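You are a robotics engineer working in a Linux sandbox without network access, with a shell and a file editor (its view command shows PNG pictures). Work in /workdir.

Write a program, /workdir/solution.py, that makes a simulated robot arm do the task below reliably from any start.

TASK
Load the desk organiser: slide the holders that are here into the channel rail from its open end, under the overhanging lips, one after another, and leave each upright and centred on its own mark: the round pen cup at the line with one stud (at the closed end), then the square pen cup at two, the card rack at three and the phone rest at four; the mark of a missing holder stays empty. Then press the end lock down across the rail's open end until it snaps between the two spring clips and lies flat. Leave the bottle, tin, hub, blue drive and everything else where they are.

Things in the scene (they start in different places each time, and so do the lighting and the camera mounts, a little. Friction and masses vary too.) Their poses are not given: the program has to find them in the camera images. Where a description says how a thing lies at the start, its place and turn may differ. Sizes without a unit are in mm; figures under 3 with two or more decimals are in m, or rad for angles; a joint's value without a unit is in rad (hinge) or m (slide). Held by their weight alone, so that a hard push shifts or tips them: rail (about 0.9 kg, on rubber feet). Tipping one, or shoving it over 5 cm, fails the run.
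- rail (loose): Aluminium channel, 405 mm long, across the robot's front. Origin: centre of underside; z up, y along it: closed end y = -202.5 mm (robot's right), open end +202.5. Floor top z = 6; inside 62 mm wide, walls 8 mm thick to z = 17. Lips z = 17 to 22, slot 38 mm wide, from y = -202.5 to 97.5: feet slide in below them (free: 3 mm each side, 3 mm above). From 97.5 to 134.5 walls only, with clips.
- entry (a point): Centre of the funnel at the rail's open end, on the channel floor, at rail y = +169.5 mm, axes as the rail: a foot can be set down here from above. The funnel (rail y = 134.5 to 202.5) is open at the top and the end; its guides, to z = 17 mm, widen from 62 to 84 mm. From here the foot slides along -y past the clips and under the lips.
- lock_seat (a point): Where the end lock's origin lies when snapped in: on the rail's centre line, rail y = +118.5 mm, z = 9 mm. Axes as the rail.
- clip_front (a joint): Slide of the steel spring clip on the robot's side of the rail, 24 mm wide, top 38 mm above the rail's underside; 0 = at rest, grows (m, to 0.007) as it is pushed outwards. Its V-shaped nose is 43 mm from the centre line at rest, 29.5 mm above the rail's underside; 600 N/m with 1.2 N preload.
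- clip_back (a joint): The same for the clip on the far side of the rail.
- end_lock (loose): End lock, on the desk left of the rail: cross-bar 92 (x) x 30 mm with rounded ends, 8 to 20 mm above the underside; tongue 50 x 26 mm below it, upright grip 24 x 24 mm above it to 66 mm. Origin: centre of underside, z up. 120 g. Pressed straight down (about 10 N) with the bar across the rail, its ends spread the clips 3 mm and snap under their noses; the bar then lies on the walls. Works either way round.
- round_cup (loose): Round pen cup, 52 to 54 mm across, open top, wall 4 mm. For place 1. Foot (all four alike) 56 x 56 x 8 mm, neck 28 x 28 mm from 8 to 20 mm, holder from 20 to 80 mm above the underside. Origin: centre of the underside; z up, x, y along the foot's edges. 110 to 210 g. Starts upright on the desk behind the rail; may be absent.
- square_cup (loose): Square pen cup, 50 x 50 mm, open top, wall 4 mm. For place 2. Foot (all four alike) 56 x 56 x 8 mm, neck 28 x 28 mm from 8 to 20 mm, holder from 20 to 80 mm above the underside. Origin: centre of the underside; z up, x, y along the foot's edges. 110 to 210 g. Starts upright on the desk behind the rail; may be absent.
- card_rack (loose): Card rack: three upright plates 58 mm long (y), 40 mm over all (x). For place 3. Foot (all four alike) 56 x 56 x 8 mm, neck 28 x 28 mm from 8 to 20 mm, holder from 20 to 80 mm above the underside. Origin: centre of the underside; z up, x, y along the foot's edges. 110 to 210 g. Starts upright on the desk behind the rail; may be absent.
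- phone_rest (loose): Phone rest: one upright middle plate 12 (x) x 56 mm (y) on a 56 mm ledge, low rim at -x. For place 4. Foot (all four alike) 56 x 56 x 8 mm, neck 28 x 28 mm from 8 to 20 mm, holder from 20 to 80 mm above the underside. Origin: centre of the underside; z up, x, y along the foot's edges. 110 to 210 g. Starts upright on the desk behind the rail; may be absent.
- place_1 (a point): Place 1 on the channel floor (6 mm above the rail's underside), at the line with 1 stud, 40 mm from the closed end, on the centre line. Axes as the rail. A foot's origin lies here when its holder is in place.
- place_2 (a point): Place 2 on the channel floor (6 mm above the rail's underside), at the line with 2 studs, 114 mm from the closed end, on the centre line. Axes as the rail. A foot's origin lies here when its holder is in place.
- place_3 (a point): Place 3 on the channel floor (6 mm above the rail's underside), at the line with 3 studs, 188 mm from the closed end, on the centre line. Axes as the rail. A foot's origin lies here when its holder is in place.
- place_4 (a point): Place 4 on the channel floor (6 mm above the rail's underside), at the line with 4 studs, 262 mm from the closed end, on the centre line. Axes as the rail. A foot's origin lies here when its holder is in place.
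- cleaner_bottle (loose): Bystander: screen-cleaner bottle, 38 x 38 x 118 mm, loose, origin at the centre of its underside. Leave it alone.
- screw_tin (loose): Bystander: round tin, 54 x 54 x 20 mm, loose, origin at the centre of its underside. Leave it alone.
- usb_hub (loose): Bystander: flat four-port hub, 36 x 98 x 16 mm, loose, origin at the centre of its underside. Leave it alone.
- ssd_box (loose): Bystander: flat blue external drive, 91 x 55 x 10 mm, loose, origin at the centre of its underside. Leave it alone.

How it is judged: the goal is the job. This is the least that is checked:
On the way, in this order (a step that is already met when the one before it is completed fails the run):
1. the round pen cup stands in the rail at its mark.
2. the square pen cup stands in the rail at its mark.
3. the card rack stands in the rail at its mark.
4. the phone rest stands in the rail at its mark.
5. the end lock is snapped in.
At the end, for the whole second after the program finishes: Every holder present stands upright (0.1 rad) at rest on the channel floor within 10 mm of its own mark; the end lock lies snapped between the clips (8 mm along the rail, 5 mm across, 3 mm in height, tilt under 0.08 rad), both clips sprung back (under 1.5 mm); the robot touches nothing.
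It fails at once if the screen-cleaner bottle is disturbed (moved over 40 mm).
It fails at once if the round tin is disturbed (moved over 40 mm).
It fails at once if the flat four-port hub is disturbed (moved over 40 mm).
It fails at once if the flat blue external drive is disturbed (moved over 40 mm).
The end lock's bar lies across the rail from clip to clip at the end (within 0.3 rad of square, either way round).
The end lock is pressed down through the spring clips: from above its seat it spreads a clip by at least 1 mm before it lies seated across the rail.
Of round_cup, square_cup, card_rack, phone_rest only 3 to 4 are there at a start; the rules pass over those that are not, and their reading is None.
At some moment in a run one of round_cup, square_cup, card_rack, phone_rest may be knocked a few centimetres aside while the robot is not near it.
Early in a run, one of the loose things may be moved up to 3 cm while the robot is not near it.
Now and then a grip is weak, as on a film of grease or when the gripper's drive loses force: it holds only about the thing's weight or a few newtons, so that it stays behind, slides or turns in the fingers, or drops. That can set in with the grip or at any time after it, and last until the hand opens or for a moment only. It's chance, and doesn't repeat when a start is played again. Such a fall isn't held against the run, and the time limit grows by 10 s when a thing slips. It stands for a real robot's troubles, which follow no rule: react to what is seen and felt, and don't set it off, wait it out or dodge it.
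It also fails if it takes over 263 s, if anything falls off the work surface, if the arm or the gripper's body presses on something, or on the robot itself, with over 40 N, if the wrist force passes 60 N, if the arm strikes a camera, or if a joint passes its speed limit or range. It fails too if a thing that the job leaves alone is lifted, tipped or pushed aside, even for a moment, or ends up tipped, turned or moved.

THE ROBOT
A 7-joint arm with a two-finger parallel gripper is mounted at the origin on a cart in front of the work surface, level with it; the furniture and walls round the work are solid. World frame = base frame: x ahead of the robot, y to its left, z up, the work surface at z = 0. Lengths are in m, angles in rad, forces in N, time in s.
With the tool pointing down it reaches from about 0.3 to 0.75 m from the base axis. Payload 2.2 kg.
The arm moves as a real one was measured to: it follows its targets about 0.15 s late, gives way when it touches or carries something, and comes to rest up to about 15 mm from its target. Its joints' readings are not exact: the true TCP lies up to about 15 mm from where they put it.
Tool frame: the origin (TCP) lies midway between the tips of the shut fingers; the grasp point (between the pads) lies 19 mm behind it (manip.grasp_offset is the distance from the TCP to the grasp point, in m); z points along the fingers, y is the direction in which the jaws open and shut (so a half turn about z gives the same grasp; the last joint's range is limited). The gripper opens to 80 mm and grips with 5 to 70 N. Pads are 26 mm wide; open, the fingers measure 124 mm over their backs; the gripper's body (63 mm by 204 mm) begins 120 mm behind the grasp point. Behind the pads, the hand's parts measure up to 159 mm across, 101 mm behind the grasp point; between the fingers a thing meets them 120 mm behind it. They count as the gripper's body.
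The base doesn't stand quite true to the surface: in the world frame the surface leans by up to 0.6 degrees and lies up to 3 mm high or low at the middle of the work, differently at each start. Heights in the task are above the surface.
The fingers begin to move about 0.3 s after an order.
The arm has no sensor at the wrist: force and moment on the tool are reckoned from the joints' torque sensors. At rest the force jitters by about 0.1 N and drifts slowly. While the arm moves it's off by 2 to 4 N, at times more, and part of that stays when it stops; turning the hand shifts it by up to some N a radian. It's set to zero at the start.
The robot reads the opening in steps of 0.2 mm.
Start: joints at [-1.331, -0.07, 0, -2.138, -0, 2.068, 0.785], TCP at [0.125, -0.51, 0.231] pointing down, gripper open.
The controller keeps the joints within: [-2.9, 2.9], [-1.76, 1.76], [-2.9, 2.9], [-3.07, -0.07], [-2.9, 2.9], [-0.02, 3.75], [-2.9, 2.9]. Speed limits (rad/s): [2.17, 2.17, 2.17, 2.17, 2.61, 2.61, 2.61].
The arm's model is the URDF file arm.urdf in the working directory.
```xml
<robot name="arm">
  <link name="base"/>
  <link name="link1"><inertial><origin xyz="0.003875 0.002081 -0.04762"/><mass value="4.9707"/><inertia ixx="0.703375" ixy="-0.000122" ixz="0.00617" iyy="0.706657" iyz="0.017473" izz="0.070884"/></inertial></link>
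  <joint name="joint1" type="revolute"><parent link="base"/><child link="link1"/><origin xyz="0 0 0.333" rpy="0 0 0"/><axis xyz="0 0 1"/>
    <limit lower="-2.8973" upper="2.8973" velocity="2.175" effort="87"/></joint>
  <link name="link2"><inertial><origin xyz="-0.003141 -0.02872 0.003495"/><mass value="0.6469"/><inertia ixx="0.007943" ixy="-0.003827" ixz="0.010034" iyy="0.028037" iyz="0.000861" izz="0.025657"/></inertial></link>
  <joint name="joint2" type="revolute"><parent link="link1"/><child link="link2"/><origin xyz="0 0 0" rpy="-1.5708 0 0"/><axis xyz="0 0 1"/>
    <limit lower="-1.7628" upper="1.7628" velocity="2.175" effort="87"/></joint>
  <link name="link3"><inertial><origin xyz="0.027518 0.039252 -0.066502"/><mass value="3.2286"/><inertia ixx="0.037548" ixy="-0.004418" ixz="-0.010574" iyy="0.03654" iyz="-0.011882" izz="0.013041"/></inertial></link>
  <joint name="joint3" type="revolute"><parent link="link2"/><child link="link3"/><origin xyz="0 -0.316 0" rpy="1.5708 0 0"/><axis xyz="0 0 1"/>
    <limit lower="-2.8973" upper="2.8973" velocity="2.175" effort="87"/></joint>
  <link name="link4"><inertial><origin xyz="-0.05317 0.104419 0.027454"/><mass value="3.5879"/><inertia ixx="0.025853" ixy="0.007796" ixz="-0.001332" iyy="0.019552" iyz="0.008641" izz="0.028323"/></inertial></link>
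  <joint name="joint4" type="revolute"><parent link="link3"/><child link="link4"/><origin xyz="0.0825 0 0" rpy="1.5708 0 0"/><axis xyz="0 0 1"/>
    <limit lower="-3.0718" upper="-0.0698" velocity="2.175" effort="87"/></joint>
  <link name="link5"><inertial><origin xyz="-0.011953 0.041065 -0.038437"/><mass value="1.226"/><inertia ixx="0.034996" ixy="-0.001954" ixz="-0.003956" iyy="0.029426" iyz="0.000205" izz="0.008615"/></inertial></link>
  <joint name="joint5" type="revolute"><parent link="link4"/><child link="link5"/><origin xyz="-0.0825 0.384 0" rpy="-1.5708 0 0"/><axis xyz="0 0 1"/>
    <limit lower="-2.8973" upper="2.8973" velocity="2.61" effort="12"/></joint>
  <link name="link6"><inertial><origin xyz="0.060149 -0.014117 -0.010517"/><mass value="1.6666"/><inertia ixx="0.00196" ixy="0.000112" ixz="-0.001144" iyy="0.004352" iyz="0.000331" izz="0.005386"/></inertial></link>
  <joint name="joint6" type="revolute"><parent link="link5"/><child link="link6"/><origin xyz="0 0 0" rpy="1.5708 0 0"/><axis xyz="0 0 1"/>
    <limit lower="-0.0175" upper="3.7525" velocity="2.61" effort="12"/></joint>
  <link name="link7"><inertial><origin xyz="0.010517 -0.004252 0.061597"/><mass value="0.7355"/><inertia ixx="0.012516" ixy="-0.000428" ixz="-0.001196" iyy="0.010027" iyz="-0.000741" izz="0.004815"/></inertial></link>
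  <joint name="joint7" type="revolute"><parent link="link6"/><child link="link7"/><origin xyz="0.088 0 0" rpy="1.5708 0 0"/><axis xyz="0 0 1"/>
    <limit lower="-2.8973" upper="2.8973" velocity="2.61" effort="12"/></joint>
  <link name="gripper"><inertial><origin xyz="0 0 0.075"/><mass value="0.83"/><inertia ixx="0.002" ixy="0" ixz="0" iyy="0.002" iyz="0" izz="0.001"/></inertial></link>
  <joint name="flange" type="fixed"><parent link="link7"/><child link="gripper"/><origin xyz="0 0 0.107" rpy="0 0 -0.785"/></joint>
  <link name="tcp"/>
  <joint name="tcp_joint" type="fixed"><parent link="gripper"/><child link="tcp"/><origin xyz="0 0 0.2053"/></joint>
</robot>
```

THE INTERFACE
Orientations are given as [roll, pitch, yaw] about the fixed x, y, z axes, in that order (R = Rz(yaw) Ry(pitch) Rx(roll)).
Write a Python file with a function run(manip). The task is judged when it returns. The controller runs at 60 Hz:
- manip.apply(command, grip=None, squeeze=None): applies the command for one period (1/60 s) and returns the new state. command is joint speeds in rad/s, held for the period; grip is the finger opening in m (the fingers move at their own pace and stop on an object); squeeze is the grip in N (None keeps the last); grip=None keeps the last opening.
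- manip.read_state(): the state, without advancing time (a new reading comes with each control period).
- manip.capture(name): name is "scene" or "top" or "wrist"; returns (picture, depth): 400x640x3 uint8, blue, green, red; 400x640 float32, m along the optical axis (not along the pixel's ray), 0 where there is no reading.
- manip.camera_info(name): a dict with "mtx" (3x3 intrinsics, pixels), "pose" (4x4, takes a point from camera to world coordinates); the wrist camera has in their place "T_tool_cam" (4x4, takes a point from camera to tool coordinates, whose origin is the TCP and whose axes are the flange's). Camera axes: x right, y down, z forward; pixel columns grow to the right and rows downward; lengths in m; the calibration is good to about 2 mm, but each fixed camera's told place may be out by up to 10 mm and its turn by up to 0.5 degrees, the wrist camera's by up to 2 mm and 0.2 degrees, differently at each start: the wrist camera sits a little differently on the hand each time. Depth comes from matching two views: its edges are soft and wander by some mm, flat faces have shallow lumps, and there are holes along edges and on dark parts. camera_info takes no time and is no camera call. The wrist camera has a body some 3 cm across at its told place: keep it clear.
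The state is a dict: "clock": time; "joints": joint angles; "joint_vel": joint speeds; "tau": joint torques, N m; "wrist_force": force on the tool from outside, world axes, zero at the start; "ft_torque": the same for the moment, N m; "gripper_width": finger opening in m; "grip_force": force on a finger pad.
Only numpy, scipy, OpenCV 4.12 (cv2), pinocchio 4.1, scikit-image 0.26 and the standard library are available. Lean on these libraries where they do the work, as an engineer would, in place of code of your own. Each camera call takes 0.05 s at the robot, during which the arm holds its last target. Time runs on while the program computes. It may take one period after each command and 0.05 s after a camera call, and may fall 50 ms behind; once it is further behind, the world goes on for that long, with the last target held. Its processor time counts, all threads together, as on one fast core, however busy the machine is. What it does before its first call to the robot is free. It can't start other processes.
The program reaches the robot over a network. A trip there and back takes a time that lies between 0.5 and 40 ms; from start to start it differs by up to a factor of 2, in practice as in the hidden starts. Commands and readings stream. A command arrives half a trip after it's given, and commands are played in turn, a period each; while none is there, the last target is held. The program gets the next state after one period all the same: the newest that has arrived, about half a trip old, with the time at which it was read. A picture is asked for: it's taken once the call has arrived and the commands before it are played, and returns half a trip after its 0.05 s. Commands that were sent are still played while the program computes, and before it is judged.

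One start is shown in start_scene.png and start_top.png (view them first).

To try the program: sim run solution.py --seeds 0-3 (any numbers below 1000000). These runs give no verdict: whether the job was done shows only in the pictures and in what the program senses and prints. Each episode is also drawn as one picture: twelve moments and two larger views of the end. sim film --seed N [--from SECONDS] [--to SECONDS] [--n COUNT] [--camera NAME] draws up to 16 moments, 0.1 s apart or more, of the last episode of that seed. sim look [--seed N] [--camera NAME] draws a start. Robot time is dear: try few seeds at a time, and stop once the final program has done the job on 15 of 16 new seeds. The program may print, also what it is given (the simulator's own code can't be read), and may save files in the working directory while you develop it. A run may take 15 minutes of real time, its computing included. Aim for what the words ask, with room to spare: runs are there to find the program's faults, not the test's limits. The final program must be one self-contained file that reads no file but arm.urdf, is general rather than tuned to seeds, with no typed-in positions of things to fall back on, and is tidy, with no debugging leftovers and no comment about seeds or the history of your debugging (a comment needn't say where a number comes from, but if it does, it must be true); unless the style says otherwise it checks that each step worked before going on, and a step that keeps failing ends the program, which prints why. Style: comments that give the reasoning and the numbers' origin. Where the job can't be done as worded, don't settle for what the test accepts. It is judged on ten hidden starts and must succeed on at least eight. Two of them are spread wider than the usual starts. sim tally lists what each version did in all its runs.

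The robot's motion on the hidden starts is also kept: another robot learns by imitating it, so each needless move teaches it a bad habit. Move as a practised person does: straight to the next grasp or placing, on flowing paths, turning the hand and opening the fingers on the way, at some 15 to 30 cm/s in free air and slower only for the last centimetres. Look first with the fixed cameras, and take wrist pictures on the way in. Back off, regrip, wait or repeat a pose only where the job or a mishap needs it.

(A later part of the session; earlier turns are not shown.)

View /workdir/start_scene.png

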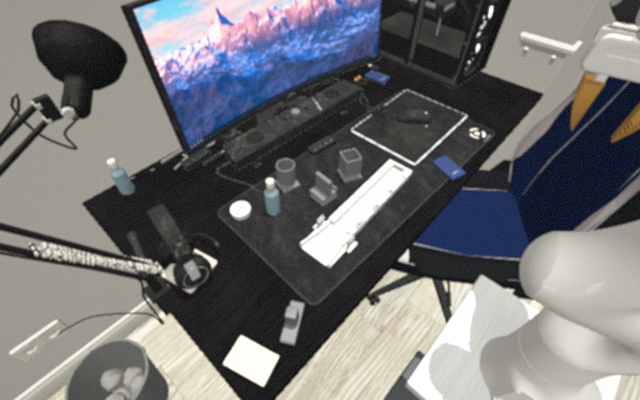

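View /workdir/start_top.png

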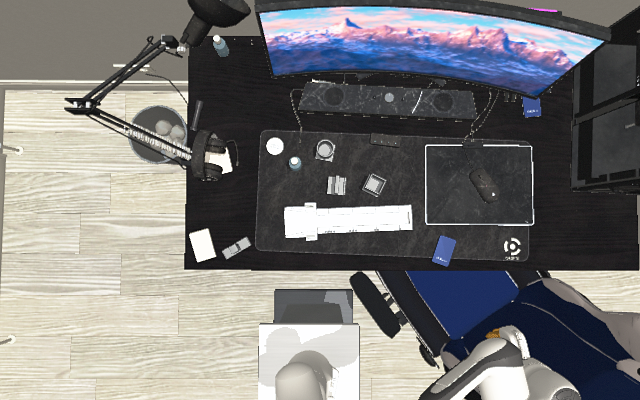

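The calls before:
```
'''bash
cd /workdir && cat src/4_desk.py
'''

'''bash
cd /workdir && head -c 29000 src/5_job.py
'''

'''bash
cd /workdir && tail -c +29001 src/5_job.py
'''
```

```text
# ------------------------------------------------------------------------- what is where on the desk

NOISE = {"wrist": 0.6 * MM, "scene": 1.2 * MM, "top": 2.0 * MM}     # depth scatter, measured
CUPS = HOLDERS[:2]
REACH = 0.8                 # no part lies further than this from the base axis


def thinned(points, size):
    """One point per occupied cube; cubes with a single point are stray depth readings."""
    key = np.floor(points / size).astype(np.int64) @ [1, 1 << 12, 1 << 24]
    _, first, count = np.unique(key, return_index=True, return_counts=True)
    return points[first[count > 1]]


class Desk:
    """Keeps the poses of the parts, and a cloud of everything else that stands up from the desk.

    Both are kept in the rail's frame: the rail is what every camera can see, so it ties them
    together, and holders that are in it go wherever it goes."""

    def __init__(self, manip, arm):
        self.manip, self.arm = manip, arm
        self.parts = {}
        self.held = None                # name of the part in the hand
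        self.in_hand = None             # its pose in the tool frame
        self.rail_in_doubt = False      # a picture showed that it is not where it was
        shots = {camera: arm.capture(camera)[0] for camera in ("top", "scene")}
        views = {camera: self.levelled(camera, depth) for camera, depth in shots.items()}
        rails = {}
        for camera, view in views.items():
            heights = HeightMap(view.points(), np.eye(4), (0.25, -0.55), (0.8, 0.5))
            # Without the tall things, only the rail's own outline is left to match.
            misfit, T = heights.search(UPRIGHT[RAIL], (0.5, 0.0), 0.3, ceiling=45 * MM)
            if misfit > 0.35:
                raise GiveUp(f"the {camera} camera does not show the rail")
            rails[camera], _ = fit(SHAPES[RAIL], view, T, 12 * MM, floor=np.eye(4), tilt_weight=10)
        self.eye = HandEye(manip.camera_info("wrist")["T_tool_cam"], rails["top"])
        views["scene"].camera = rails["top"] @ inv(rails["scene"]) @ views["scene"].camera
        self.take_stock(views["top"], views["scene"])
        # Flat things and the desk's edges matter only when a part has to be stood somewhere.
        ground = views["top"].points()
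        ground = ground[(np.abs(ground[:, 2]) < 0.1) & (ground[:, 0] > 0.3)
                        & (np.hypot(ground[:, 0], ground[:, 1]) < REACH)]
        for shape, T in self.others(RAIL):
            ground[shape.contains(T, ground, 8 * MM), 2] = 0
        self.ground = carry(inv(self.rail), ground[::3])
        self.clutter = np.zeros((0, 3))
        for view in views.values():
            self.add_clutter(view, 1)

    @property
    def rail(self):
        return self.eye.rail

    def at(self, name):
        """A part's pose in the world."""
        if name == self.held:
            return self.arm.tool @ self.in_hand
        return self.rail if name == RAIL else self.rail @ self.parts[name]

    def others(self, name, tool=None):
        """(shape, pose) of every part but one."""
        return [(SHAPES[other], tool @ self.in_hand if other == self.held and tool is not None
                 else self.at(other)) for other in [RAIL, *self.parts] if other != name]

    def levelled(self, camera, depth):
        """A fixed camera's view, with its told pose corrected so that the desk is at z = 0."""
        info = self.manip.camera_info(camera)
        view = View(depth, info["mtx"], info["pose"], NOISE[camera])
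        p = view.points(4)
        p = p[(np.abs(p[:, 2]) < 0.04) & (p[:, 0] > 0.3) & (np.hypot(p[:, 0], p[:, 1]) < 0.75)]
        view.camera = inv(fit_plane(p, np.median(p[:, 2]))) @ view.camera
        return view

    def height_map(self, view, xy=None, radius=None):
        """Heights in the rail's frame: round a place, or of all the desk within reach."""
        low, high = ((-0.2, -0.5), (0.4, 0.5)) if xy is None else (xy - radius, xy + radius)
        return HeightMap(view.points(1 if view.noise > MM else 2), self.rail, low, high)

    def take_stock(self, top, scene):
        """Find the holders and the lock: the surest first, each erased before the next is chosen."""
        heights, side = self.height_map(top), self.height_map(scene)
        heights.erase_beyond(REACH)
        found = {name: heights.search(UPRIGHT[name], (0.1, 0.0), 0.6) for name in SYMMETRY}
        cups = []
        # Parts that are there misfit by under 0.2, the best match for a missing one by over 0.35.
        while found and min(misfit for misfit, _ in found.values()) < 0.28:
            name = min(found, key=lambda name: found[name][0])
            T = found.pop(name)[1]
            if name in CUPS:
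                cups.append({cup: self.weigh_cup(cup, T, heights, side, scene) for cup in CUPS})
            else:
                self.settle(name, scene, T, 10 * MM)
            heights.erase(SHAPES[name], T)
            for other, (_, there) in found.items():
                if np.linalg.norm(there[:3, 3] - T[:3, 3]) < 0.05:
                    found[other] = heights.search(UPRIGHT[other], (0.1, 0.0), 0.6)
        names = min((CUPS, CUPS[::-1]), key=lambda names: sum(c[n][0] for c, n in zip(cups, names)))
        for cup, name in zip(cups, names):
            self.parts[name] = inv(self.rail) @ cup[name][1]
        if LOCK not in self.parts or len(self.parts) < 4:
            raise GiveUp(f"expected the lock and three or four holders, found {list(self.parts)}")

    def weigh_cup(self, name, T, heights, side, scene):
        """(doubt, pose) for taking a cup as this kind.  From above the two differ by a few pixels
        only, so the scene camera, which sees their walls, has a say as well."""
        misfit, T = heights.search(UPRIGHT[name], (inv(self.rail) @ T)[:2, 3], 10 * MM)
        T, _ = fit(SHAPES[name], scene, T, 10 * MM, floor=self.rail, tilt_weight=10)
        if name == "round cup":
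            # The blur rounds a square cup's corners, which makes "round" too easy by this much.
            T, misfit = side.foot_turned(T), misfit + 0.09
        return misfit - scene.support(SHAPES[name], T, 3 * MM)[1], T

    def settle(self, name, view, T, reach, tool=None):
        """Fit a part, and note its pose.  The fixed cameras are too coarse to measure its tilt."""
        T, _ = fit(SHAPES[name], view, T, reach, self.others(name, tool), self.rail,
                   tilt_weight=10 * (view.noise > MM))
        self.parts[name] = inv(self.rail) @ T

    def add_clutter(self, view, stride):
        """Keep what stands up from the desk, is within the hand's range, and is not a part."""
        p = view.points(stride)
        p = p[(p[:, 2] < 0.4) & (p[:, 0] > 0.3) & (np.hypot(p[:, 0], p[:, 1]) < 0.9)]
        p = carry(inv(self.rail), p)
        p = np.vstack([self.clutter, thinned(p[p[:, 2] > 7 * MM + 4 * view.noise], 8 * MM)])
        for name, T in [(RAIL, np.eye(4)), *self.parts.items()]:
            p = p[~SHAPES[name].contains(T, p, 12 * MM)]
        self.clutter = p

    def refresh_clutter(self, view):
        """Replace the clutter that a picture shows, or shows to be gone, by what it shows."""
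        row, col, depth, inside = view.project(carry(self.rail, self.clutter))
        shown = inside & view.usable[row, col] & (view.depth[row, col] > depth - 10 * MM)
        self.clutter = self.clutter[~shown]
        self.add_clutter(view, 3)

    def is_bare(self, spot):
        """Whether the top camera saw flat desk for 7 cm all round a place in the rail's frame."""
        patch = self.ground[np.linalg.norm(self.ground[:, :2] - spot[:2], axis=1) < 0.07]
        # A patch over the desk's edge is lopsided; depth noise alone puts 2 % of points 8 mm up.
        return (len(patch) > 300 and np.linalg.norm(patch[:, :2].mean(0) - spot[:2]) < 5 * MM
                and np.mean(patch[:, 2] > 8 * MM) < 0.05)

    def obstacles(self, *ignoring):
        clouds = [carry(self.at(name), SHAPES[name].probes[:2500 if name == RAIL else 500])
                  for name in [RAIL, *self.parts] if name not in ignoring]
        return np.vstack(clouds + [carry(self.rail, self.clutter)])

    def look(self, touching=False):
        """Take a wrist picture, and update the rail, the calibration and the part in the hand."""
        arm, eye = self.arm, self.eye
        depth, joints, width = arm.capture("wrist")
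        view = View(depth, self.manip.camera_info("wrist")["mtx"], eye.camera(joints), NOISE["wrist"])
        tool = view.camera @ inv(eye.mount)
        view.hide_fingers(tool, width, 1.5 * MM if self.held else 4 * MM)
        self.sight_rail(view, joints, self.others(RAIL, tool), touching)
        arm.recalibrate(eye.offsets)
        view.camera = eye.camera(joints)
        if self.held:
            self.sight_held(view, view.camera @ inv(eye.mount), touching)
        return view

    def search_rail(self, view):
        """The rail's rough pose in a picture, if it is within 6 cm of where it is expected."""
        p = view.points(6)
        p = p[(np.abs(p[:, 2]) < 0.04) & (p[:, 0] > 0.3)]
        if len(p) < 300:
            return None
        xy = self.rail[:2, 3]
        heights = HeightMap(view.points(1 if view.noise > MM else 2), fit_plane(p, np.median(p[:, 2])),
                            xy - (0.18, 0.29), xy + (0.18, 0.29))
        alike = [t for t in UPRIGHT[RAIL] if abs(heading(t[0]) - heading(self.rail)) < 0.12]
        misfit, T = heights.search(alike, xy, 0.06, ceiling=45 * MM)
        return T if misfit < 0.5 else None

    def sight_rail(self, view, joints, others, touching):
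        shape, known = SHAPES[RAIL], self.eye.sightings > 0
        for lost in (False, True) if known else (True,):
            T = self.search_rail(view) if lost else self.rail
            if T is None:
                return
            T, spread = fit(shape, view, T, 12 * MM if lost else 8 * MM, others, floor=T)
            count, share = view.support(shape, T)
            moved = np.abs(carry(inv(self.rail) @ T, shape.probes[:50]) - shape.probes[:50]).max(0)
            jumped = known and moved.max() > 10 * MM
            # Flat desk can pass for a little of the rail's floor, but not at the rail's height.
            if share > 0.92 and count > (140 if jumped else 90) and not (jumped and moved[2] > 5 * MM):
                break
            if not lost:
                self.rail_in_doubt = share < 0.85 and count > 40
                if not self.rail_in_doubt:
                    return                              # too little of it is in view
        else:
            return
        before, self.rail_in_doubt = self.rail, False
        self.eye.update(joints, self.arm.speed, T, spread, touching)
        if jumped:
            # The rail itself was moved: what lies on the desk did not go with it.
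            back = inv(self.rail) @ before
            self.clutter, self.ground = carry(back, self.clutter), carry(back, self.ground)
            self.parts = {name: T if in_channel(T) else back @ T for name, T in self.parts.items()}

    def sight_held(self, view, tool, touching):
        shape, others = SHAPES[self.held], self.others(self.held)
        for reach, drop in ((6 * MM, 0), (20 * MM, 0), (20 * MM, 20 * MM)):
            T = pose(-drop * UP) @ tool @ self.in_hand
            T, _ = fit(shape, view, T, reach, others, self.rail)
            count, share = view.support(shape, T)
            if count > 35 and share > 0.8:
                seen = inv(tool) @ T
                if touching and self.held == LOCK:
                    # The clips hide the bar's ends, but it cannot have shifted between the jaws.
                    seen[1, 3] = self.in_hand[1, 3]
                self.in_hand = seen
                self.parts[self.held] = inv(self.rail) @ tool @ seen
                return
        raise Mishap(f"the {self.held} is no longer seen in the hand")

    def confirm(self, name, view, T, reaches, least=0.78):
        """Fit a part from a guess, and note its pose if the picture bears it out."""
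        shape, others = SHAPES[name], self.others(name)
        for reach in reaches:
            T, _ = fit(shape, view, T, reach, others, self.rail)
        count, share = view.support(shape, T)
        if count < 100 or share < least:
            return False
        self.parts[name] = inv(self.rail) @ T
        return True

    def track(self, name, view):
        """Update a part that should be near where it was.  Says whether it was seen."""
        T = self.at(name)
        if name != LOCK and in_channel(self.parts[name]):
            if self.confirm(name, view, T, (14 * MM, 6 * MM), least=0.86):
                return True
            self.sight_row(view)
            return self.confirm(name, view, self.at(name), (14 * MM, 6 * MM))
        if lean(self.parts[name]) < 0.15 and self.parts[name][2, 3] < 3 * MM:
            # Knocks and the fixed cameras' errors together come to 6 cm at the most.
            xy = self.parts[name][:2, 3]
            heights = self.height_map(view, xy, 0.14)
            for other, there in self.others(name):
                heights.erase(other, there)
            misfit, T = heights.search(UPRIGHT[name], xy, 0.065)
            if misfit > 0.45:
                return False
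            if name == "round cup":
                T = heights.foot_turned(T)
        return self.confirm(name, view, T, (8 * MM,))

    def sight_row(self, view):
        """Update how far along the channel its holders stand; returns those that have moved.

        A knock can push them against each other, and then one is easily taken for its neighbour.
        So all are placed at once, in their known order and at least a foot's length apart."""
        row = sorted((name for name in HOLDERS if name in self.parts and in_channel(self.parts[name])),
                     key=lambda name: self.parts[name][1, 3])
        heights = HeightMap(view.points(1 if view.noise > MM else 2), self.rail, (-0.048, -0.25), (0.048, 0.25))
        heights.erase(SHAPES[LOCK], self.at(LOCK))
        ys = heights.corner[1] + CELL * np.arange(heights.heights.shape[1])
        apart = int(56 * MM / CELL)
        totals, before = [], np.zeros(len(ys))
        for name in row:
            T = self.parts[name]
            model = min(UPRIGHT[name], key=lambda t: abs(wrap(heading(t[0]) - heading(T), SYMMETRY[name])))[1]
            # How much of the squared height error the holder would remove, in holder's worths.
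            gain = (2 * cv2.matchTemplate(heights.heights, model, cv2.TM_CCORR)
                    - cv2.matchTemplate(heights.known, model ** 2, cv2.TM_CCORR)).max(0) / (model ** 2).sum()
            gain = np.pad(gain, (model.shape[1] // 2, model.shape[1] // 2 - 1), constant_values=-9)
            # One that is hidden is taken to be where it was, and none has gone a whole place.
            totals.append(before + gain - np.interp(np.abs(ys - T[1, 3]) / MM, (6, 12, 55, 58), (0, 0.1, 0.2, 9)))
            before = np.r_[np.full(apart, -99), np.maximum.accumulate(totals[-1])[:-apart]]
        moved, end = [], len(ys)
        for name, total in zip(row[::-1], totals[::-1]):
            best = total[:end].argmax()
            end = max(best - apart + 1, 1)
            if abs(ys[best] - self.parts[name][1, 3]) > 9 * MM:     # the map is good to some 5 mm
                self.parts[name][1, 3] = ys[best]
                moved.append(name)
        return moved[::-1]

    def fixed_view(self, camera):
        """A new picture from a fixed camera, placed by where it shows the rail."""
        view = self.levelled(camera, self.arm.capture(camera)[0])
        view.usable &= view.seen_from(np.eye(4))[..., 2] < 0.13     # leaves out the arm
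        T = self.search_rail(view)
        if T is None:
            view.usable[:] = False                      # it cannot be placed, so it says nothing
            return view
        others = [(SHAPES[name], T @ local) for name, local in self.parts.items()]
        T, _ = fit(SHAPES[RAIL], view, T, 12 * MM, others, np.eye(4), tilt_weight=10)
        view.camera = self.rail @ inv(T) @ view.camera
        view.hide_fingers(self.arm.tool, self.arm.width, 4 * MM)
        return view

    def find(self, name, view):
        """Look all over a picture for a part that may be lying any way up.  Returns the number of
        probe points that confirm it, 0 if it is not found."""
        self.sight_row(view)
        shape, others = SHAPES[name], self.others(name)
        heights = self.height_map(view)
        for other, T in others:
            heights.erase(other, T)
        heights.erase_beyond(REACH)
        xy = self.parts[name][:2, 3]
        # It may be leaning on something, so several postures are each given a try at the fit.
        groups = [UPRIGHT[name]] + [LYING[name][k:k + 6] for k in range(0, len(LYING[name]), 6)]
        guesses = sorted((heights.search(group, xy, 0.3) for group in groups), key=lambda g: g[0])
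        best = (0.4, 0, self.at(name))
        for T in [self.at(name)] + [T for misfit, T in guesses[:6] if misfit < 0.9]:
            if name == "round cup" and lean(T) < 0.1 and not in_channel(inv(self.rail) @ T):
                T = heights.foot_turned(T)
            for reach in (30 * MM, 15 * MM, 6 * MM):
                T, _ = fit(shape, view, T, reach, others, self.rail, count=500)
            # It must be seen, account for the heights around it, and not be sunk into the desk.
            count, share = view.support(shape, T)
            score = share - heights.misfit(shape, T)
            sunk = carry(inv(self.rail) @ T, shape.probes)[:, 2].min() < -7 * MM
            if count > 100 and share > 0.78 and not sunk and score > best[0]:
                best = (score, count, T)
        self.parts[name] = inv(self.rail) @ best[2]
        return best[1]
```

```text
# -------------------------------------------------------------------------------------- the job

FLOOR = 6 * MM
MARK = {name: (-202.5 + 40 + 74 * k) * MM for k, name in enumerate(HOLDERS)}
SEAT = np.array([0, 118.5, 9]) * MM
# A foot is set down a little outside the funnel's centre, where its front edge has 6 mm each side,
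# and is slid just clear of the floor: touching the floor is harmless, catching a lip is not.
SET_DOWN = 180 * MM
GLIDE = FLOOR + 0.7 * MM
SLIDE_SPEED = 0.14
TRIES = 8                   # per part; a try takes some 8 s of the 263 allowed
WEIGHT = 1.5                # N, about that of any of the parts

# Fingertip height over a part's underside: as deep as the phone rest's rim (38 mm), the clips and
# the lock's bar (20 mm) allow, so that the pads hold it over their whole length.
TIP_HEIGHT = {**dict.fromkeys(HOLDERS, 44 * MM), LOCK: 28 * MM}
# The width between the jaws along a part's x and y, and the reluctance to grip it that way: plate
# edges give a poor hold, and beside the last holder there is no room for fingers along the rail.
GRIPS = {"round cup": ((53 * MM, 0), (53 * MM, 0)), "square cup": ((50 * MM, 0), (50 * MM, 0)),
         "card rack": ((40 * MM, 0), (58 * MM, 4)), "phone rest": ((12 * MM, 0), (56 * MM, 4)),
         LOCK: ((24 * MM, 0), (24 * MM, 6))}


def is_placed(name, T):
    """Whether a pose in the rail's frame is the part's final one, with room to spare."""
    if name == LOCK:
        return ((np.abs(T[:3, 3] - SEAT) < np.array([3.5, 6, 2]) * MM).all() and lean(T) < 0.05
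                and abs(wrap(heading(T), np.pi)) < 0.15)
    return in_channel(T) and abs(T[1, 3] - MARK[name]) < 6 * MM


def in_channel(T):
    """Whether a holder stands on the channel floor, lined up to be slid along it."""
    return (abs(T[0, 3]) < 6 * MM and abs(T[1, 3]) < 0.19 and abs(T[2, 3] - FLOOR) < 4 * MM
            and lean(T) < 0.1 and abs(wrap(heading(T), np.pi / 2)) < 0.2)


def has_slipped(before, after):
    """Whether a part's pose in the hand has changed by more than two fits can differ."""
    change = inv(before) @ after
    return np.linalg.norm(change[:3, 3]) > 7 * MM or lean(change) > 0.12


def headroom(tool, opening, points, margin):
    """How far the hand can advance before it comes within `margin`, sideways, of the points."""
    x, y, z = carry(inv(tool), points).T
    side, out = np.abs(x) - margin, np.abs(y) - opening / 2
    front = np.full(len(x), -np.inf)                # the hand's foremost z over each point
    for over, reach in (
            (np.hypot(x, y) < 0.075 + margin, -0.21),                                   # wrist
            ((x > 0) & (side < 0.105) & (np.abs(y + 0.01) < 0.025 + margin), -0.165),   # camera
            ((side < 0.032) & (np.abs(y) < 0.102 + margin), -0.139),                    # body
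            ((side < 0.032) & (np.abs(y) < 0.080 + margin), -0.120),                    # carriages
            # A finger is about 5 mm thick at the tip and gains 0.4 mm per mm (measured).
            ((side < 0.013) & (out > -margin) & (out < 0.04 + margin),
             np.minimum(0, (5 * MM + margin - out) / 0.4))):
        front = np.where(over, reach, front)
    return np.min(z - front, initial=1.0)


def footroom(shape, T, points, margin, desk_height):
    """The same for a carried part, straight down."""
    dots = carry(T, shape.probes[:400])
    centre, size, angle = cv2.minAreaRect(dots[:, :2].astype(np.float32))
    p = (points[:, :2] - centre) @ turn("z", np.radians(angle))[:2, :2]
    under = (np.abs(p) < np.array(size) / 2 + margin).all(1)
    return dots[:, 2].min() - np.max(points[under, 2], initial=desk_height)


def near(points, start, end, radius):
    """The points within `radius`, seen from above, of a straight way."""
    way = (end - start)[:2]
    d = points[:, :2] - start[:2]
    along = np.clip(d @ way / max(way @ way, 1e-9), 0, 1)
    return points[np.linalg.norm(d - along[:, None] * way, axis=1) < radius]


class Grasp:
    """A way to take a part: the tool's pose in the part's frame, and the fingers' opening."""

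    def __init__(self, local, width, opening, interim):
        self.local, self.width, self.opening = local, width, opening
        self.interim = interim          # good only for standing the part somewhere better


class Job:
    def __init__(self, manip):
        self.arm = Arm(manip)
        self.desk = Desk(manip, self.arm)
        self.pad_offset = manip.grasp_offset
        self.grasp = None
        self.gripped_width = 0.0
        self.gripped_height = 0.0
        self.free_force = 0.0           # upward force read while nothing held the hand back
        self.row_checked = False        # by the top camera, since a holder was last moved
        self.slack_at = None            # when the grip was first felt to slacken

    # ---- planning

    def grasps(self, name):
        """Every way to take a part as it lies, each with a measure of how awkward it is."""
        T, rail = self.desk.at(name), self.desk.rail
        for quarter in range(4):
            width, reluctance = GRIPS[name][quarter % 2]
            frame = turn("z", (quarter - 1) * np.pi / 2) @ turn("x", np.pi)
            down = (T[:3, :3] @ frame).T @ -UP
            if abs(down[1]) > 0.6:
                continue
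            fallen = np.arctan2(down[0], down[2])
            if abs(fallen) > 0.5:
                # A part that has fallen over is taken at a slant, so that the hand leans about as
                # far one way when it picks it up as the other way when it stands it up.
                pitches = [(fallen * share, abs(share - 0.5)) for share in (0.5, 0.35, 0.65, 0.8)]
            elif name == LOCK:
                # The lock may lie under tall things; leaning swings the hand's body clear of them.
                pitches = [(pitch, 4 * abs(pitch)) for pitch in (0, 0.25, -0.25, 0.45, -0.45)]
            else:
                pitches = [(0, 0)]
            for pitch, cost in pitches:
                tool = (T @ pose(UP * (TIP_HEIGHT[name] + self.pad_offset), frame @ turn("y", pitch))
                        @ pose(UP * self.pad_offset))
                lowest = (inv(rail) @ tool)[2, 3] - 13 * MM * abs(tool[2, 0])
                tool = pose(UP * max(4 * MM - lowest, 0)) @ tool    # fingertips off the desk
                interim = abs(fallen) > 0.5 or (name == LOCK and quarter % 2 == 1)
                for spare, tight in ((26 * MM, 0), (14 * MM, 1.5)):
                    yield (reluctance + cost + tight,
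                           Grasp(inv(T) @ tool, width, min(width + spare, FULL_OPENING), interim))

    def room(self, tool, opening, points):
        """The clearance in mm that the hand keeps on its way down to a pose; -1 if it has none."""
        way = [tool] + [pose(UP * up) @ tool for up in (0.03, 0.06) if tool[2, 2] > -0.99]
        return next((m for m in (20, 14, 10, 7, 4, 2, 0)
                     if all(headroom(T, opening, points, m * MM) > min(m, 10) * MM for T in way)), -1)

    def choose_grasp(self, name, under_way):
        """The grasp that best trades room for the hand against turning it."""
        arm, desk = self.arm, self.desk
        T = desk.at(name)
        points = near(desk.obstacles(name), T[:3, 3], T[:3, 3], 0.35 if lean(T) > 0.3 else 0.2)
        options = []
        for cost, grasp in self.grasps(name):
            goal = to_coords(T @ grasp.local)
            onward = abs(goal[YAW] - self.rail_yaw)
            if name == LOCK or not in_channel(desk.parts[name]) or onward < 0.8:
                # Turning is better done empty-handed; but once under way, keep to the choice.
                cost += (1.2 if under_way else 0.35) * abs(goal[YAW] - arm.goal[YAW]) + 0.6 * onward
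                options.append((cost, goal, grasp))
        least, best = np.inf, None
        for cost, goal, grasp in sorted(options, key=lambda option: option[0]):
            if cost >= least:
                break
            room = self.room(T @ grasp.local, grasp.opening, points)
            cost += 0.02 * (20 - room) ** 2
            # From afar, a want of room may be no more than an old picture of a thing since moved.
            if cost < least and (room >= 0 or not under_way):
                path, possible = joint_path(arm.q, arm.coords(), goal + 0.07 * np.eye(6)[Z], goal)
                # An arm at full stretch is unsteady, and one near a singularity is slow.
                cost += 10 * max(path[6, 3] + 1.2, 0) + 5 * max(np.abs(np.diff(path, axis=0)).max() - 0.7, 0)
                if possible and cost < least:
                    least, best = cost, grasp
        if best is None:
            raise Mishap(f"there is no room to take hold of the {name}")
        return best

    @property
    def rail_yaw(self):
        """The hand's yaw in the rail: jaws across it, camera on the side of the open end."""
        return heading(self.desk.rail) + np.pi / 2

    def tool_for(self, T):
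        """Hand coordinates that put the held part at a pose in the rail's frame."""
        return to_coords(self.desk.rail @ T @ inv(self.desk.in_hand))

    def squared(self, xyz):
        """Hand coordinates that put the held part upright and square to the rail at a point of it."""
        return min((self.tool_for(pose(xyz, turn("z", k * np.pi / 2))) for k in range(4)),
                   key=lambda c: abs(wrap(c[YAW] - self.rail_yaw)))

    def level_time(self, start, goal):
        """How long the level part of a move takes, at the hand's speed or the fastest joint's."""
        path, _ = joint_path(self.arm.q, self.arm.coords(), start, np.r_[goal[:2], start[Z], goal[3:]])
        return max(stroke_time(np.linalg.norm((goal - start)[:2])),
                   stroke_time(6 * np.abs(np.diff(path[6:], axis=0)).max(), TURN_SPEED))

    def clearance(self, c, points, margin):
        """How far hand and load could sink from some hand coordinates."""
        arm, desk = self.arm, self.desk
        tool = to_pose(c)
        room = headroom(tool, max(arm.width, arm.opening), points, margin)
        if desk.held:
            room = min(room, footroom(SHAPES[desk.held], tool @ desk.in_hand, points, margin, desk.rail[2, 3]))
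        return room

    def way_is_clear(self):
        """Whether the rest of the present motion misses everything that is known by now."""
        arm = self.arm
        points = near(self.desk.obstacles(self.desk.held), arm.coords(), arm.goal, 0.16)
        return all(self.clearance(arm.coords(t), points, 4 * MM) > 3 * MM
                   for t in np.linspace(0.15, arm.time_left, 7))

    def travel(self, goal):
        """Start an arc over whatever is in the way, down to `goal`; returns the time until the
        hand is above the goal.  Rise and descent overlap the level part as far as is clear."""
        arm, desk = self.arm, self.desk
        start, held = arm.goal, desk.held
        points = near(desk.obstacles(held), start, goal, 0.18)
        # Until the wrist camera has seen the rail, the arm and the fixed cameras disagree.
        beside, above = (0.02, 0.02 if held else 0.015) if desk.eye.sightings else (0.04, 0.035)
        shares = np.linspace(0, 1, 15)
        needed = []
        for share in shares:
            c = start + share * (goal - start)
            # The ends are known to be free, and have less room than is kept on the way.
            margin = min(beside, 2 * MM + min(share, 1 - share) * np.linalg.norm((goal - start)[:2]))
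            needed.append(c[Z] - self.clearance(c, points, margin) + above)
        needed = np.array(needed)
        needed[0], needed[-1] = min(needed[0], start[Z]), min(needed[-1], goal[Z])
        top = max(needed.max(), goal[Z])
        level = self.level_time(start, goal)
        times = np.linspace(0, level, 40)
        # The height needed at each moment: the greater of the two samples either side of it.
        step = np.array([progress(t, level) for t in times]) * (len(shares) - 1)
        floor = np.maximum(needed[np.floor(step + 0.02).astype(int)],
                           needed[np.ceil(step - 0.02).astype(int)])
        # A part is lifted straight up at first: if it stayed behind, a sideways move would tip it.
        delay = 0.35 if held else 0.0
        if top > start[Z]:
            rise = stroke_time(top - start[Z])
            while delay < rise and any(start[Z] + (top - start[Z]) * progress(t + delay, rise) < z - MM
                                       for t, z in zip(times, floor)):
                delay += 0.05
            arm.shift(np.eye(6)[Z] * (top - start[Z]), rise)
        top = max(top, start[Z])
        fall = max(stroke_time(top - goal[Z]), 0.6 * level)
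        begin = level - fall
        while begin < level and any(top + (goal[Z] - top) * progress(t - begin, fall) < z - MM
                                    for t, z in zip(times, floor)):
            fall = max(stroke_time(top - goal[Z]), fall - 0.05)
            begin += 0.05
        arm.aim(goal, level, delay, LEVEL)
        arm.aim(goal, fall, max(delay + begin, 0), [Z])
        return delay + level

    def correct(self, goal, axes=ALL, within=0.0):
        """Steer the end of the present motion to a better goal; returns how long that takes."""
        delta = np.zeros(6)
        delta[axes] = (goal - self.arm.goal)[axes]
        duration = max(stroke_time(np.linalg.norm(delta[:3]), 0.2), stroke_time(np.linalg.norm(delta[3:]), 0.8),
                       within, 0.35)
        self.arm.shift(delta, duration)
        return duration

    # ---- what is felt

    def watch_grip(self):
        if self.arm.width < self.gripped_width - 4 * MM:
            raise Mishap(f"the {self.desk.held} slipped out of the fingers")
        if self.arm.state["grip_force"] < SQUEEZE / 2:
            self.slack_at = self.slack_at or self.arm.t

    def watch_way_down(self):
        """Lag and force are each too noisy alone; the arm's springs are about 1.4 N/mm."""
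        arm = self.arm
        if arm.lag[2] > -2 * MM:
            self.free_force = arm.force[2]
        elif arm.lag[2] < -6 * MM and arm.force[2] > self.free_force + 4:
            raise Mishap("the hand met something on the way down")

    # ---- steps

    def approach(self, name):
        """Go to just above a part, taking wrist pictures of it on the way in.  Returns the time at
        which the hand will be lined up."""
        arm, desk = self.arm, self.desk

        def hover():
            # The tips stay over the part's top until the wrist camera has placed it, and higher
            # while the desk's height is still known only from the fixed cameras.
            c = to_coords(desk.at(name) @ self.grasp.local)
            top = carry(desk.at(name), SHAPES[name].probes)[:, 2].max()
            c[Z] = max(c[Z], top) + (25 * MM if desk.eye.sightings else 50 * MM)
            return c

        arrival = arm.t + self.travel(hover())
        # Once the tips are out of the last part's way, the fingers take their new opening.
        arm.run(min(0.3, arrival - arm.t))
        arm.grip(self.grasp.opening)
        if not desk.eye.sightings:
            arm.run(arrival - 1.2 - arm.t)
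            desk.look()
        for before in (0.85, 0.35, 0.0, 0.0):
            arm.run(arrival - before - arm.t)
            # The ticks between the steps keep the arm fed with commands while they are computed.
            view = desk.look()
            arm.tick()
            seen = desk.track(name, view)
            if not seen:
                continue
            arm.tick()
            desk.refresh_clutter(view)
            self.grasp = self.choose_grasp(name, under_way=True)
            arm.grip(self.grasp.opening)
            change = hover() - arm.goal
            arrival = max(arrival, arm.t + self.correct(hover(), LEVEL, arrival - arm.t))
            if not self.way_is_clear():
                arm.brake()
                arrival = arm.t + self.travel(hover())
            elif before < 0.5 and np.abs(change[:2]).max() < 10 * MM and abs(change[YAW]) < 0.25:
                break
        if not seen:
            raise Mishap(f"the {name} is not where it was")
        return arrival

    def pick(self, name):
        """Take hold of a part, unless the pictures on the way show that it is not its turn."""
        arm, desk = self.arm, self.desk
        self.grasp = self.choose_grasp(name, under_way=False)
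        off = to_coords(desk.at(name) @ self.grasp.local) - arm.goal
        if np.abs(off[:2]).max() < 6 * MM and abs(off[Z]) < 0.03 and np.abs(off[3:]).max() < 0.15:
            # After a slip the open fingers may be round the part already.
            self.grasp = self.choose_grasp(name, under_way=True)
            arm.grip(self.grasp.opening)
            arrival = arm.t + self.correct(to_coords(desk.at(name) @ self.grasp.local), LEVEL)
        else:
            arrival = self.approach(name)
        # With the arm over by the lock, the top camera has a clear view of the loaded rail.
        if name == LOCK and not self.row_checked:
            self.row_checked = True
            desk.sight_row(desk.fixed_view("top"))
        if self.next_part() != name:
            return False
        goal = to_coords(desk.at(name) @ self.grasp.local)
        wait = max(arrival - arm.t - 0.4, (abs(arm.width - arm.opening) - 3 * MM) / FINGER_SPEED, 0)
        arm.aim(goal, stroke_time(goal[Z] - arm.goal[Z], 0.15), wait, [Z])
        # The order to close is timed so that the fingers start as the hand comes to rest.
        arm.run(arm.time_left + DEAD_TIME - FINGER_DELAY, self.watch_way_down)
        arm.grip(0)
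        arm.run(FINGER_DELAY + 0.05, self.watch_way_down)
        arm.yielding = True
        widths = []
        while len(widths) < 5 or (widths[-5] - widths[-1] > 0.3 * MM and len(widths) < 90):
            arm.tick()
            widths.append(arm.width)
        # The pads give by about 2 mm under the squeeze.
        if abs(arm.width + 2 * MM - self.grasp.width) > 5 * MM:
            raise Mishap(f"the fingers closed to {arm.width / MM:.0f} mm on the {name}")
        # Closing has centred the part between the jaws.
        desk.in_hand = inv(arm.tool) @ desk.at(name)
        desk.in_hand[:3, 3] -= carry(desk.in_hand, UP * TIP_HEIGHT[name])[1] * np.eye(3)[1]
        desk.held, self.gripped_width, self.gripped_height = name, arm.width, arm.goal[Z]
        self.slack_at = None
        arm.yielding, arm.load = False, WEIGHT * UP
        return True

    def carry_to(self, goal):
        """Lift the held part and take it to `goal()`, checking on the way that it comes along.
        Returns while the hand is still on its last centimetres."""
        arm, desk = self.arm, self.desk
        arrival = arm.t + self.travel(goal())
        gripped = desk.in_hand
        arm.run(0.28, self.watch_grip)
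        desk.look()
        if has_slipped(gripped, desk.in_hand):
            raise Mishap(f"the {desk.held} slid in the fingers as it was lifted")
        self.correct(goal(), within=arrival - arm.t)
        while arm.time_left > 0.4:
            arm.run(DT, self.watch_grip)
            if self.slack_at and arm.t > self.slack_at + 0.1:
                # If it has sunk in the fingers, the rest of the way must be as much higher.
                desk.look()
                self.correct(goal(), [Z])
                self.slack_at = None
        desk.look()
        if desk.rail_in_doubt:
            arm.brake()
            self.rise(arm.goal[Z] + 0.08)
            arm.finish(self.watch_grip)
            desk.look()
            if desk.rail_in_doubt:
                raise GiveUp("the rail is not where it was, and cannot be found again")
        if np.linalg.norm((goal() - arm.goal)[:2]) > 8 * MM or goal()[Z] < arm.goal[Z] - 0.02:
            # Too far out for a correction on the way down: stop short, and come in afresh.
            arm.brake()
            self.travel(goal())
            arm.run(arm.time_left - 0.3, self.watch_grip)
            desk.look()
        self.correct(goal())

    def release(self):
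        """Open as the hand comes to rest, and look at where the part was left."""
        arm, desk = self.arm, self.desk
        name = desk.held
        arm.run(arm.time_left + DEAD_TIME + 0.05 - FINGER_DELAY)
        width = arm.width
        arm.grip(width + 20 * MM)
        arm.run(FINGER_DELAY)
        desk.parts[name], desk.held = inv(desk.rail) @ desk.at(name), None
        arm.load, arm.yielding = np.zeros(3), False
        end = arm.t + 1.0
        while arm.width < min(width + 12 * MM, FULL_OPENING - MM) and arm.t < end:
            arm.tick()
        if name == LOCK:
            return                      # the fingers still hide it; it is checked from higher up
        view = desk.look(touching=True)
        desk.settle(name, view, desk.at(name), 6 * MM)
        if view.support(SHAPES[name], desk.at(name))[1] < 0.8:
            raise Mishap(f"the {name} moved when it was let go")

    def load_holder(self, name):
        arm, desk = self.arm, self.desk
        if not in_channel(desk.parts[name]):
            # First to where the foot is still clear of the guides (17 mm), for a last look.
            self.carry_to(lambda: self.squared((0, SET_DOWN, 32 * MM)))
            arm.aim(self.squared((0, SET_DOWN, GLIDE)), 0.65, max(arm.time_left - 0.35, 0))
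            arm.run(arm.time_left - 0.15, lambda: (self.watch_grip(), self.watch_way_down()))
        self.row_checked = False
        self.slide(MARK[name])
        self.release()

    def slide(self, mark):
        """Slide the held holder along the channel, keeping it centred by picture after picture."""
        arm, desk = self.arm, self.desk
        distance = mark - (inv(desk.rail) @ desk.at(desk.held))[1, 3]
        arm.aim(self.squared((0, mark, GLIDE)), stroke_time(distance, SLIDE_SPEED))
        way, calm, gripped = desk.rail[:3, 1] * np.sign(distance), arm.force.copy(), desk.in_hand

        def watch():
            self.watch_grip()
            # The rail itself would begin to slide at some 7 N.
            if arm.lag @ way > 3 * MM and (calm - arm.force) @ way > 5:
                raise Mishap(f"the {desk.held} caught in the channel")

        arm.run(0.15, watch)
        while True:
            desk.look(touching=True)
            if has_slipped(gripped, desk.in_hand):
                raise Mishap(f"the {desk.held} is sliding in the fingers")
            here = arm.coords()
            y = (inv(desk.rail) @ to_pose(here) @ desk.in_hand)[1, 3]
            left = max(arm.time_left, 0.35)
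            arm.shift(self.squared((0, y, GLIDE)) - here, 0.35)
            arm.aim(self.squared((0, mark, GLIDE)), left)
            if left < 0.75:
                break
            arm.run(min(0.6, left - 0.5), watch)
        arm.run(arm.time_left - 0.2, watch)

    def press_lock(self):
        arm, desk = self.arm, self.desk
        # The bar (8 mm above the lock's underside) first stops 8 mm over the clips' tops (38 mm).
        self.carry_to(lambda: self.squared(SEAT + 29 * MM * UP))
        arm.run(arm.time_left - 0.1, self.watch_grip)
        desk.look()
        self.correct(self.squared(SEAT), LEVEL)
        arm.aim(self.squared(SEAT), 0.9, 0.1, [Z])
        arm.run(0.45, self.watch_grip)
        arm.yielding = True
        for _ in range(3):
            # The push grows until the clips let the bar through, at about 10 N.
            while (inv(desk.rail) @ desk.at(LOCK))[2, 3] > SEAT[2] + 1.5 * MM and arm.load[2] > -20:
                arm.load = arm.load - 14 * DT * UP
                arm.tick()
                self.watch_grip()
            arm.run(0.1)
            desk.look(touching=True)
            if is_placed(LOCK, desk.parts[LOCK]) or arm.load[2] <= -20:
                break
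            self.correct(self.squared(SEAT), [Z])
        for arm.load in np.linspace(arm.load, np.zeros(3), 8):
            arm.tick()
        if not is_placed(LOCK, desk.parts[LOCK]):
            raise Mishap("the end lock did not snap in")
        self.release()

    def stand_aside(self, name):
        """Stand the held part upright on free desk nearby, to be taken again the proper way."""
        arm, desk = self.arm, self.desk
        here, start = desk.parts[name][:3, 3] * (1, 1, 0), arm.goal
        points, lift = desk.obstacles(name), 0.07 * np.eye(6)[Z]
        spots = [here + (x, y, 0) for x in np.arange(-0.2, 0.21, 0.025) for y in np.arange(-0.3, 0.31, 0.025)]
        for spot in sorted(spots, key=lambda spot: np.linalg.norm(spot - here)):
            world = carry(desk.rail, spot)
            around = near(points, world, world, 0.35)
            # Room for the part, and for the hand to take it again from straight above.
            if (len(near(around, world, world, 0.075)) or not desk.is_bare(spot)
                    or len(near(around[around[:, 2] > 0.13], world, world, 0.14))):
                continue
            for T in sorted((pose(spot, turn("z", k * np.pi / 6)) for k in range(12)),
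                            key=lambda T: np.abs(self.tool_for(T) - start)[3:].sum()):
                goal = self.tool_for(T)
                if (self.room(to_pose(goal), arm.width + 20 * MM, around) >= 14
                        and joint_path(arm.q, start, start + lift, goal + lift, goal)[1]
                        and self.level_time(start, goal) < 5):      # else it skirts a singularity
                    self.carry_to(lambda: self.tool_for(pose(20 * MM * UP) @ T))
                    arm.aim(self.tool_for(pose(-MM * UP) @ T), 0.7, max(arm.time_left - 0.35, 0))
                    return self.release()
        raise GiveUp(f"there is no free place to stand the {name}")

    def rise(self, height):
        """Start straight up, as near to a height as a leaning hand has room for."""
        arm = self.arm
        goal = arm.goal
        points = near(carry(self.desk.rail, self.desk.clutter), goal, goal, 0.35)
        for goal[Z] in np.linspace(max(height, goal[Z]), goal[Z], 5):
            if self.room(to_pose(goal), FULL_OPENING, points) >= 4:
                break
        arm.aim(goal, stroke_time(goal[Z] - arm.goal[Z]))

    def recover(self, name):
        """Let go without dropping anything, rise for a view, and find the part again."""
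        arm, desk = self.arm, self.desk
        arm.brake()
        if desk.held and abs(arm.width - self.gripped_width) < 4 * MM and not in_channel(desk.parts[name]):
            way = min(self.gripped_height - arm.goal[Z], 0)
            arm.shift(np.eye(6)[Z] * way, stroke_time(way, 0.06))
            while arm.strokes and arm.lag[2] > -4 * MM:
                arm.tick()
            arm.brake()
        arm.shift(np.r_[-arm.lag, 0, 0, 0], 0.3)        # stop leaning on whatever was met
        arm.load, arm.yielding = np.zeros(3), False
        if desk.held:
            desk.parts[name], desk.held = inv(desk.rail) @ desk.at(name), None
        if arm.opening == 0:
            arm.grip(max(self.grasp.opening, arm.width + 14 * MM))
            if arm.width > 3 * MM:
                arm.run(FINGER_DELAY + 0.3)
                if desk.track(name, desk.look()):
                    return                              # it stands between the fingers
        self.rise(0.16)
        arm.finish()
        seen = 0
        for _ in range(4):
            seen = desk.find(name, desk.look())
            if seen > 250 and lean(desk.parts[name]) < 0.15:
                return
            if seen or any(desk.find(name, desk.fixed_view(camera)) for camera in ("scene", "top")):
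                # Half hidden or fallen over: get it right under the camera before trusting the fit.
                middle = carry(desk.at(name), SHAPES[name].middle)
                yaw = arm.goal[YAW]
                goal = np.r_[middle[:2] - 0.04 * np.array([np.cos(yaw), np.sin(yaw)]), 0.15, yaw, 0, 0]
                if seen and np.abs(goal - arm.goal).max() < 0.03:
                    return
            else:
                # The hand may be what hides it: draw back towards the base.
                radius = np.hypot(*arm.goal[:2])
                goal = np.r_[arm.goal[:2] * max(radius - 0.1, 0.35) / radius, 0.24, arm.goal[YAW], 0, 0]
            self.travel(to_coords(to_pose(goal)))
            arm.finish()
        if not seen:
            raise GiveUp(f"cannot find the {name}")

    def inspect(self):
        """Withdraw to where the wrist camera has the whole row in view, and measure every part."""
        arm, desk = self.arm, self.desk
        self.travel(np.r_[carry(desk.rail, np.array([0, 0.05, 0.2])), self.rail_yaw, 0, 0])
        arm.run(0.2)
        arm.grip(FULL_OPENING)
        arm.finish()
        view = desk.look()
        for name in desk.parts:
            if not (desk.track(name, view) or desk.find(name, view)):
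                print(f"the {name} is not to be seen in its place")
                self.recover(name)

    def next_part(self):
        """The first part, in the task's order, that is not known to be in its place."""
        parts = se
```

```text
lf.desk.parts
        return next((n for n in HOLDERS + [LOCK] if n in parts and not is_placed(n, parts[n])), None)

    def place(self, name):
        if not self.pick(name):
            print(f"the {self.next_part() or name} is not where it was left")
        elif self.grasp.interim:
            self.stand_aside(name)
        elif name == LOCK:
            self.press_lock()
        else:
            self.load_holder(name)

    def work(self):
        tries = dict.fromkeys(self.desk.parts, 0)
        while name := self.next_part():
            tries[name] += 1
            if tries[name] > TRIES:
                raise GiveUp(f"the {name} is not in place after {TRIES} tries")
            try:
                self.place(name)
            except Mishap as mishap:
                print(f"{self.arm.state['clock']:.1f} s: {mishap}")
                self.recover(name)
            if not self.next_part():
                self.inspect()


def run(manip):
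    try:
        Job(manip).work()
        print("done: the holders stand on their marks and the end lock is in")
    except GiveUp as reason:
        print(f"stopped: {reason}")
```

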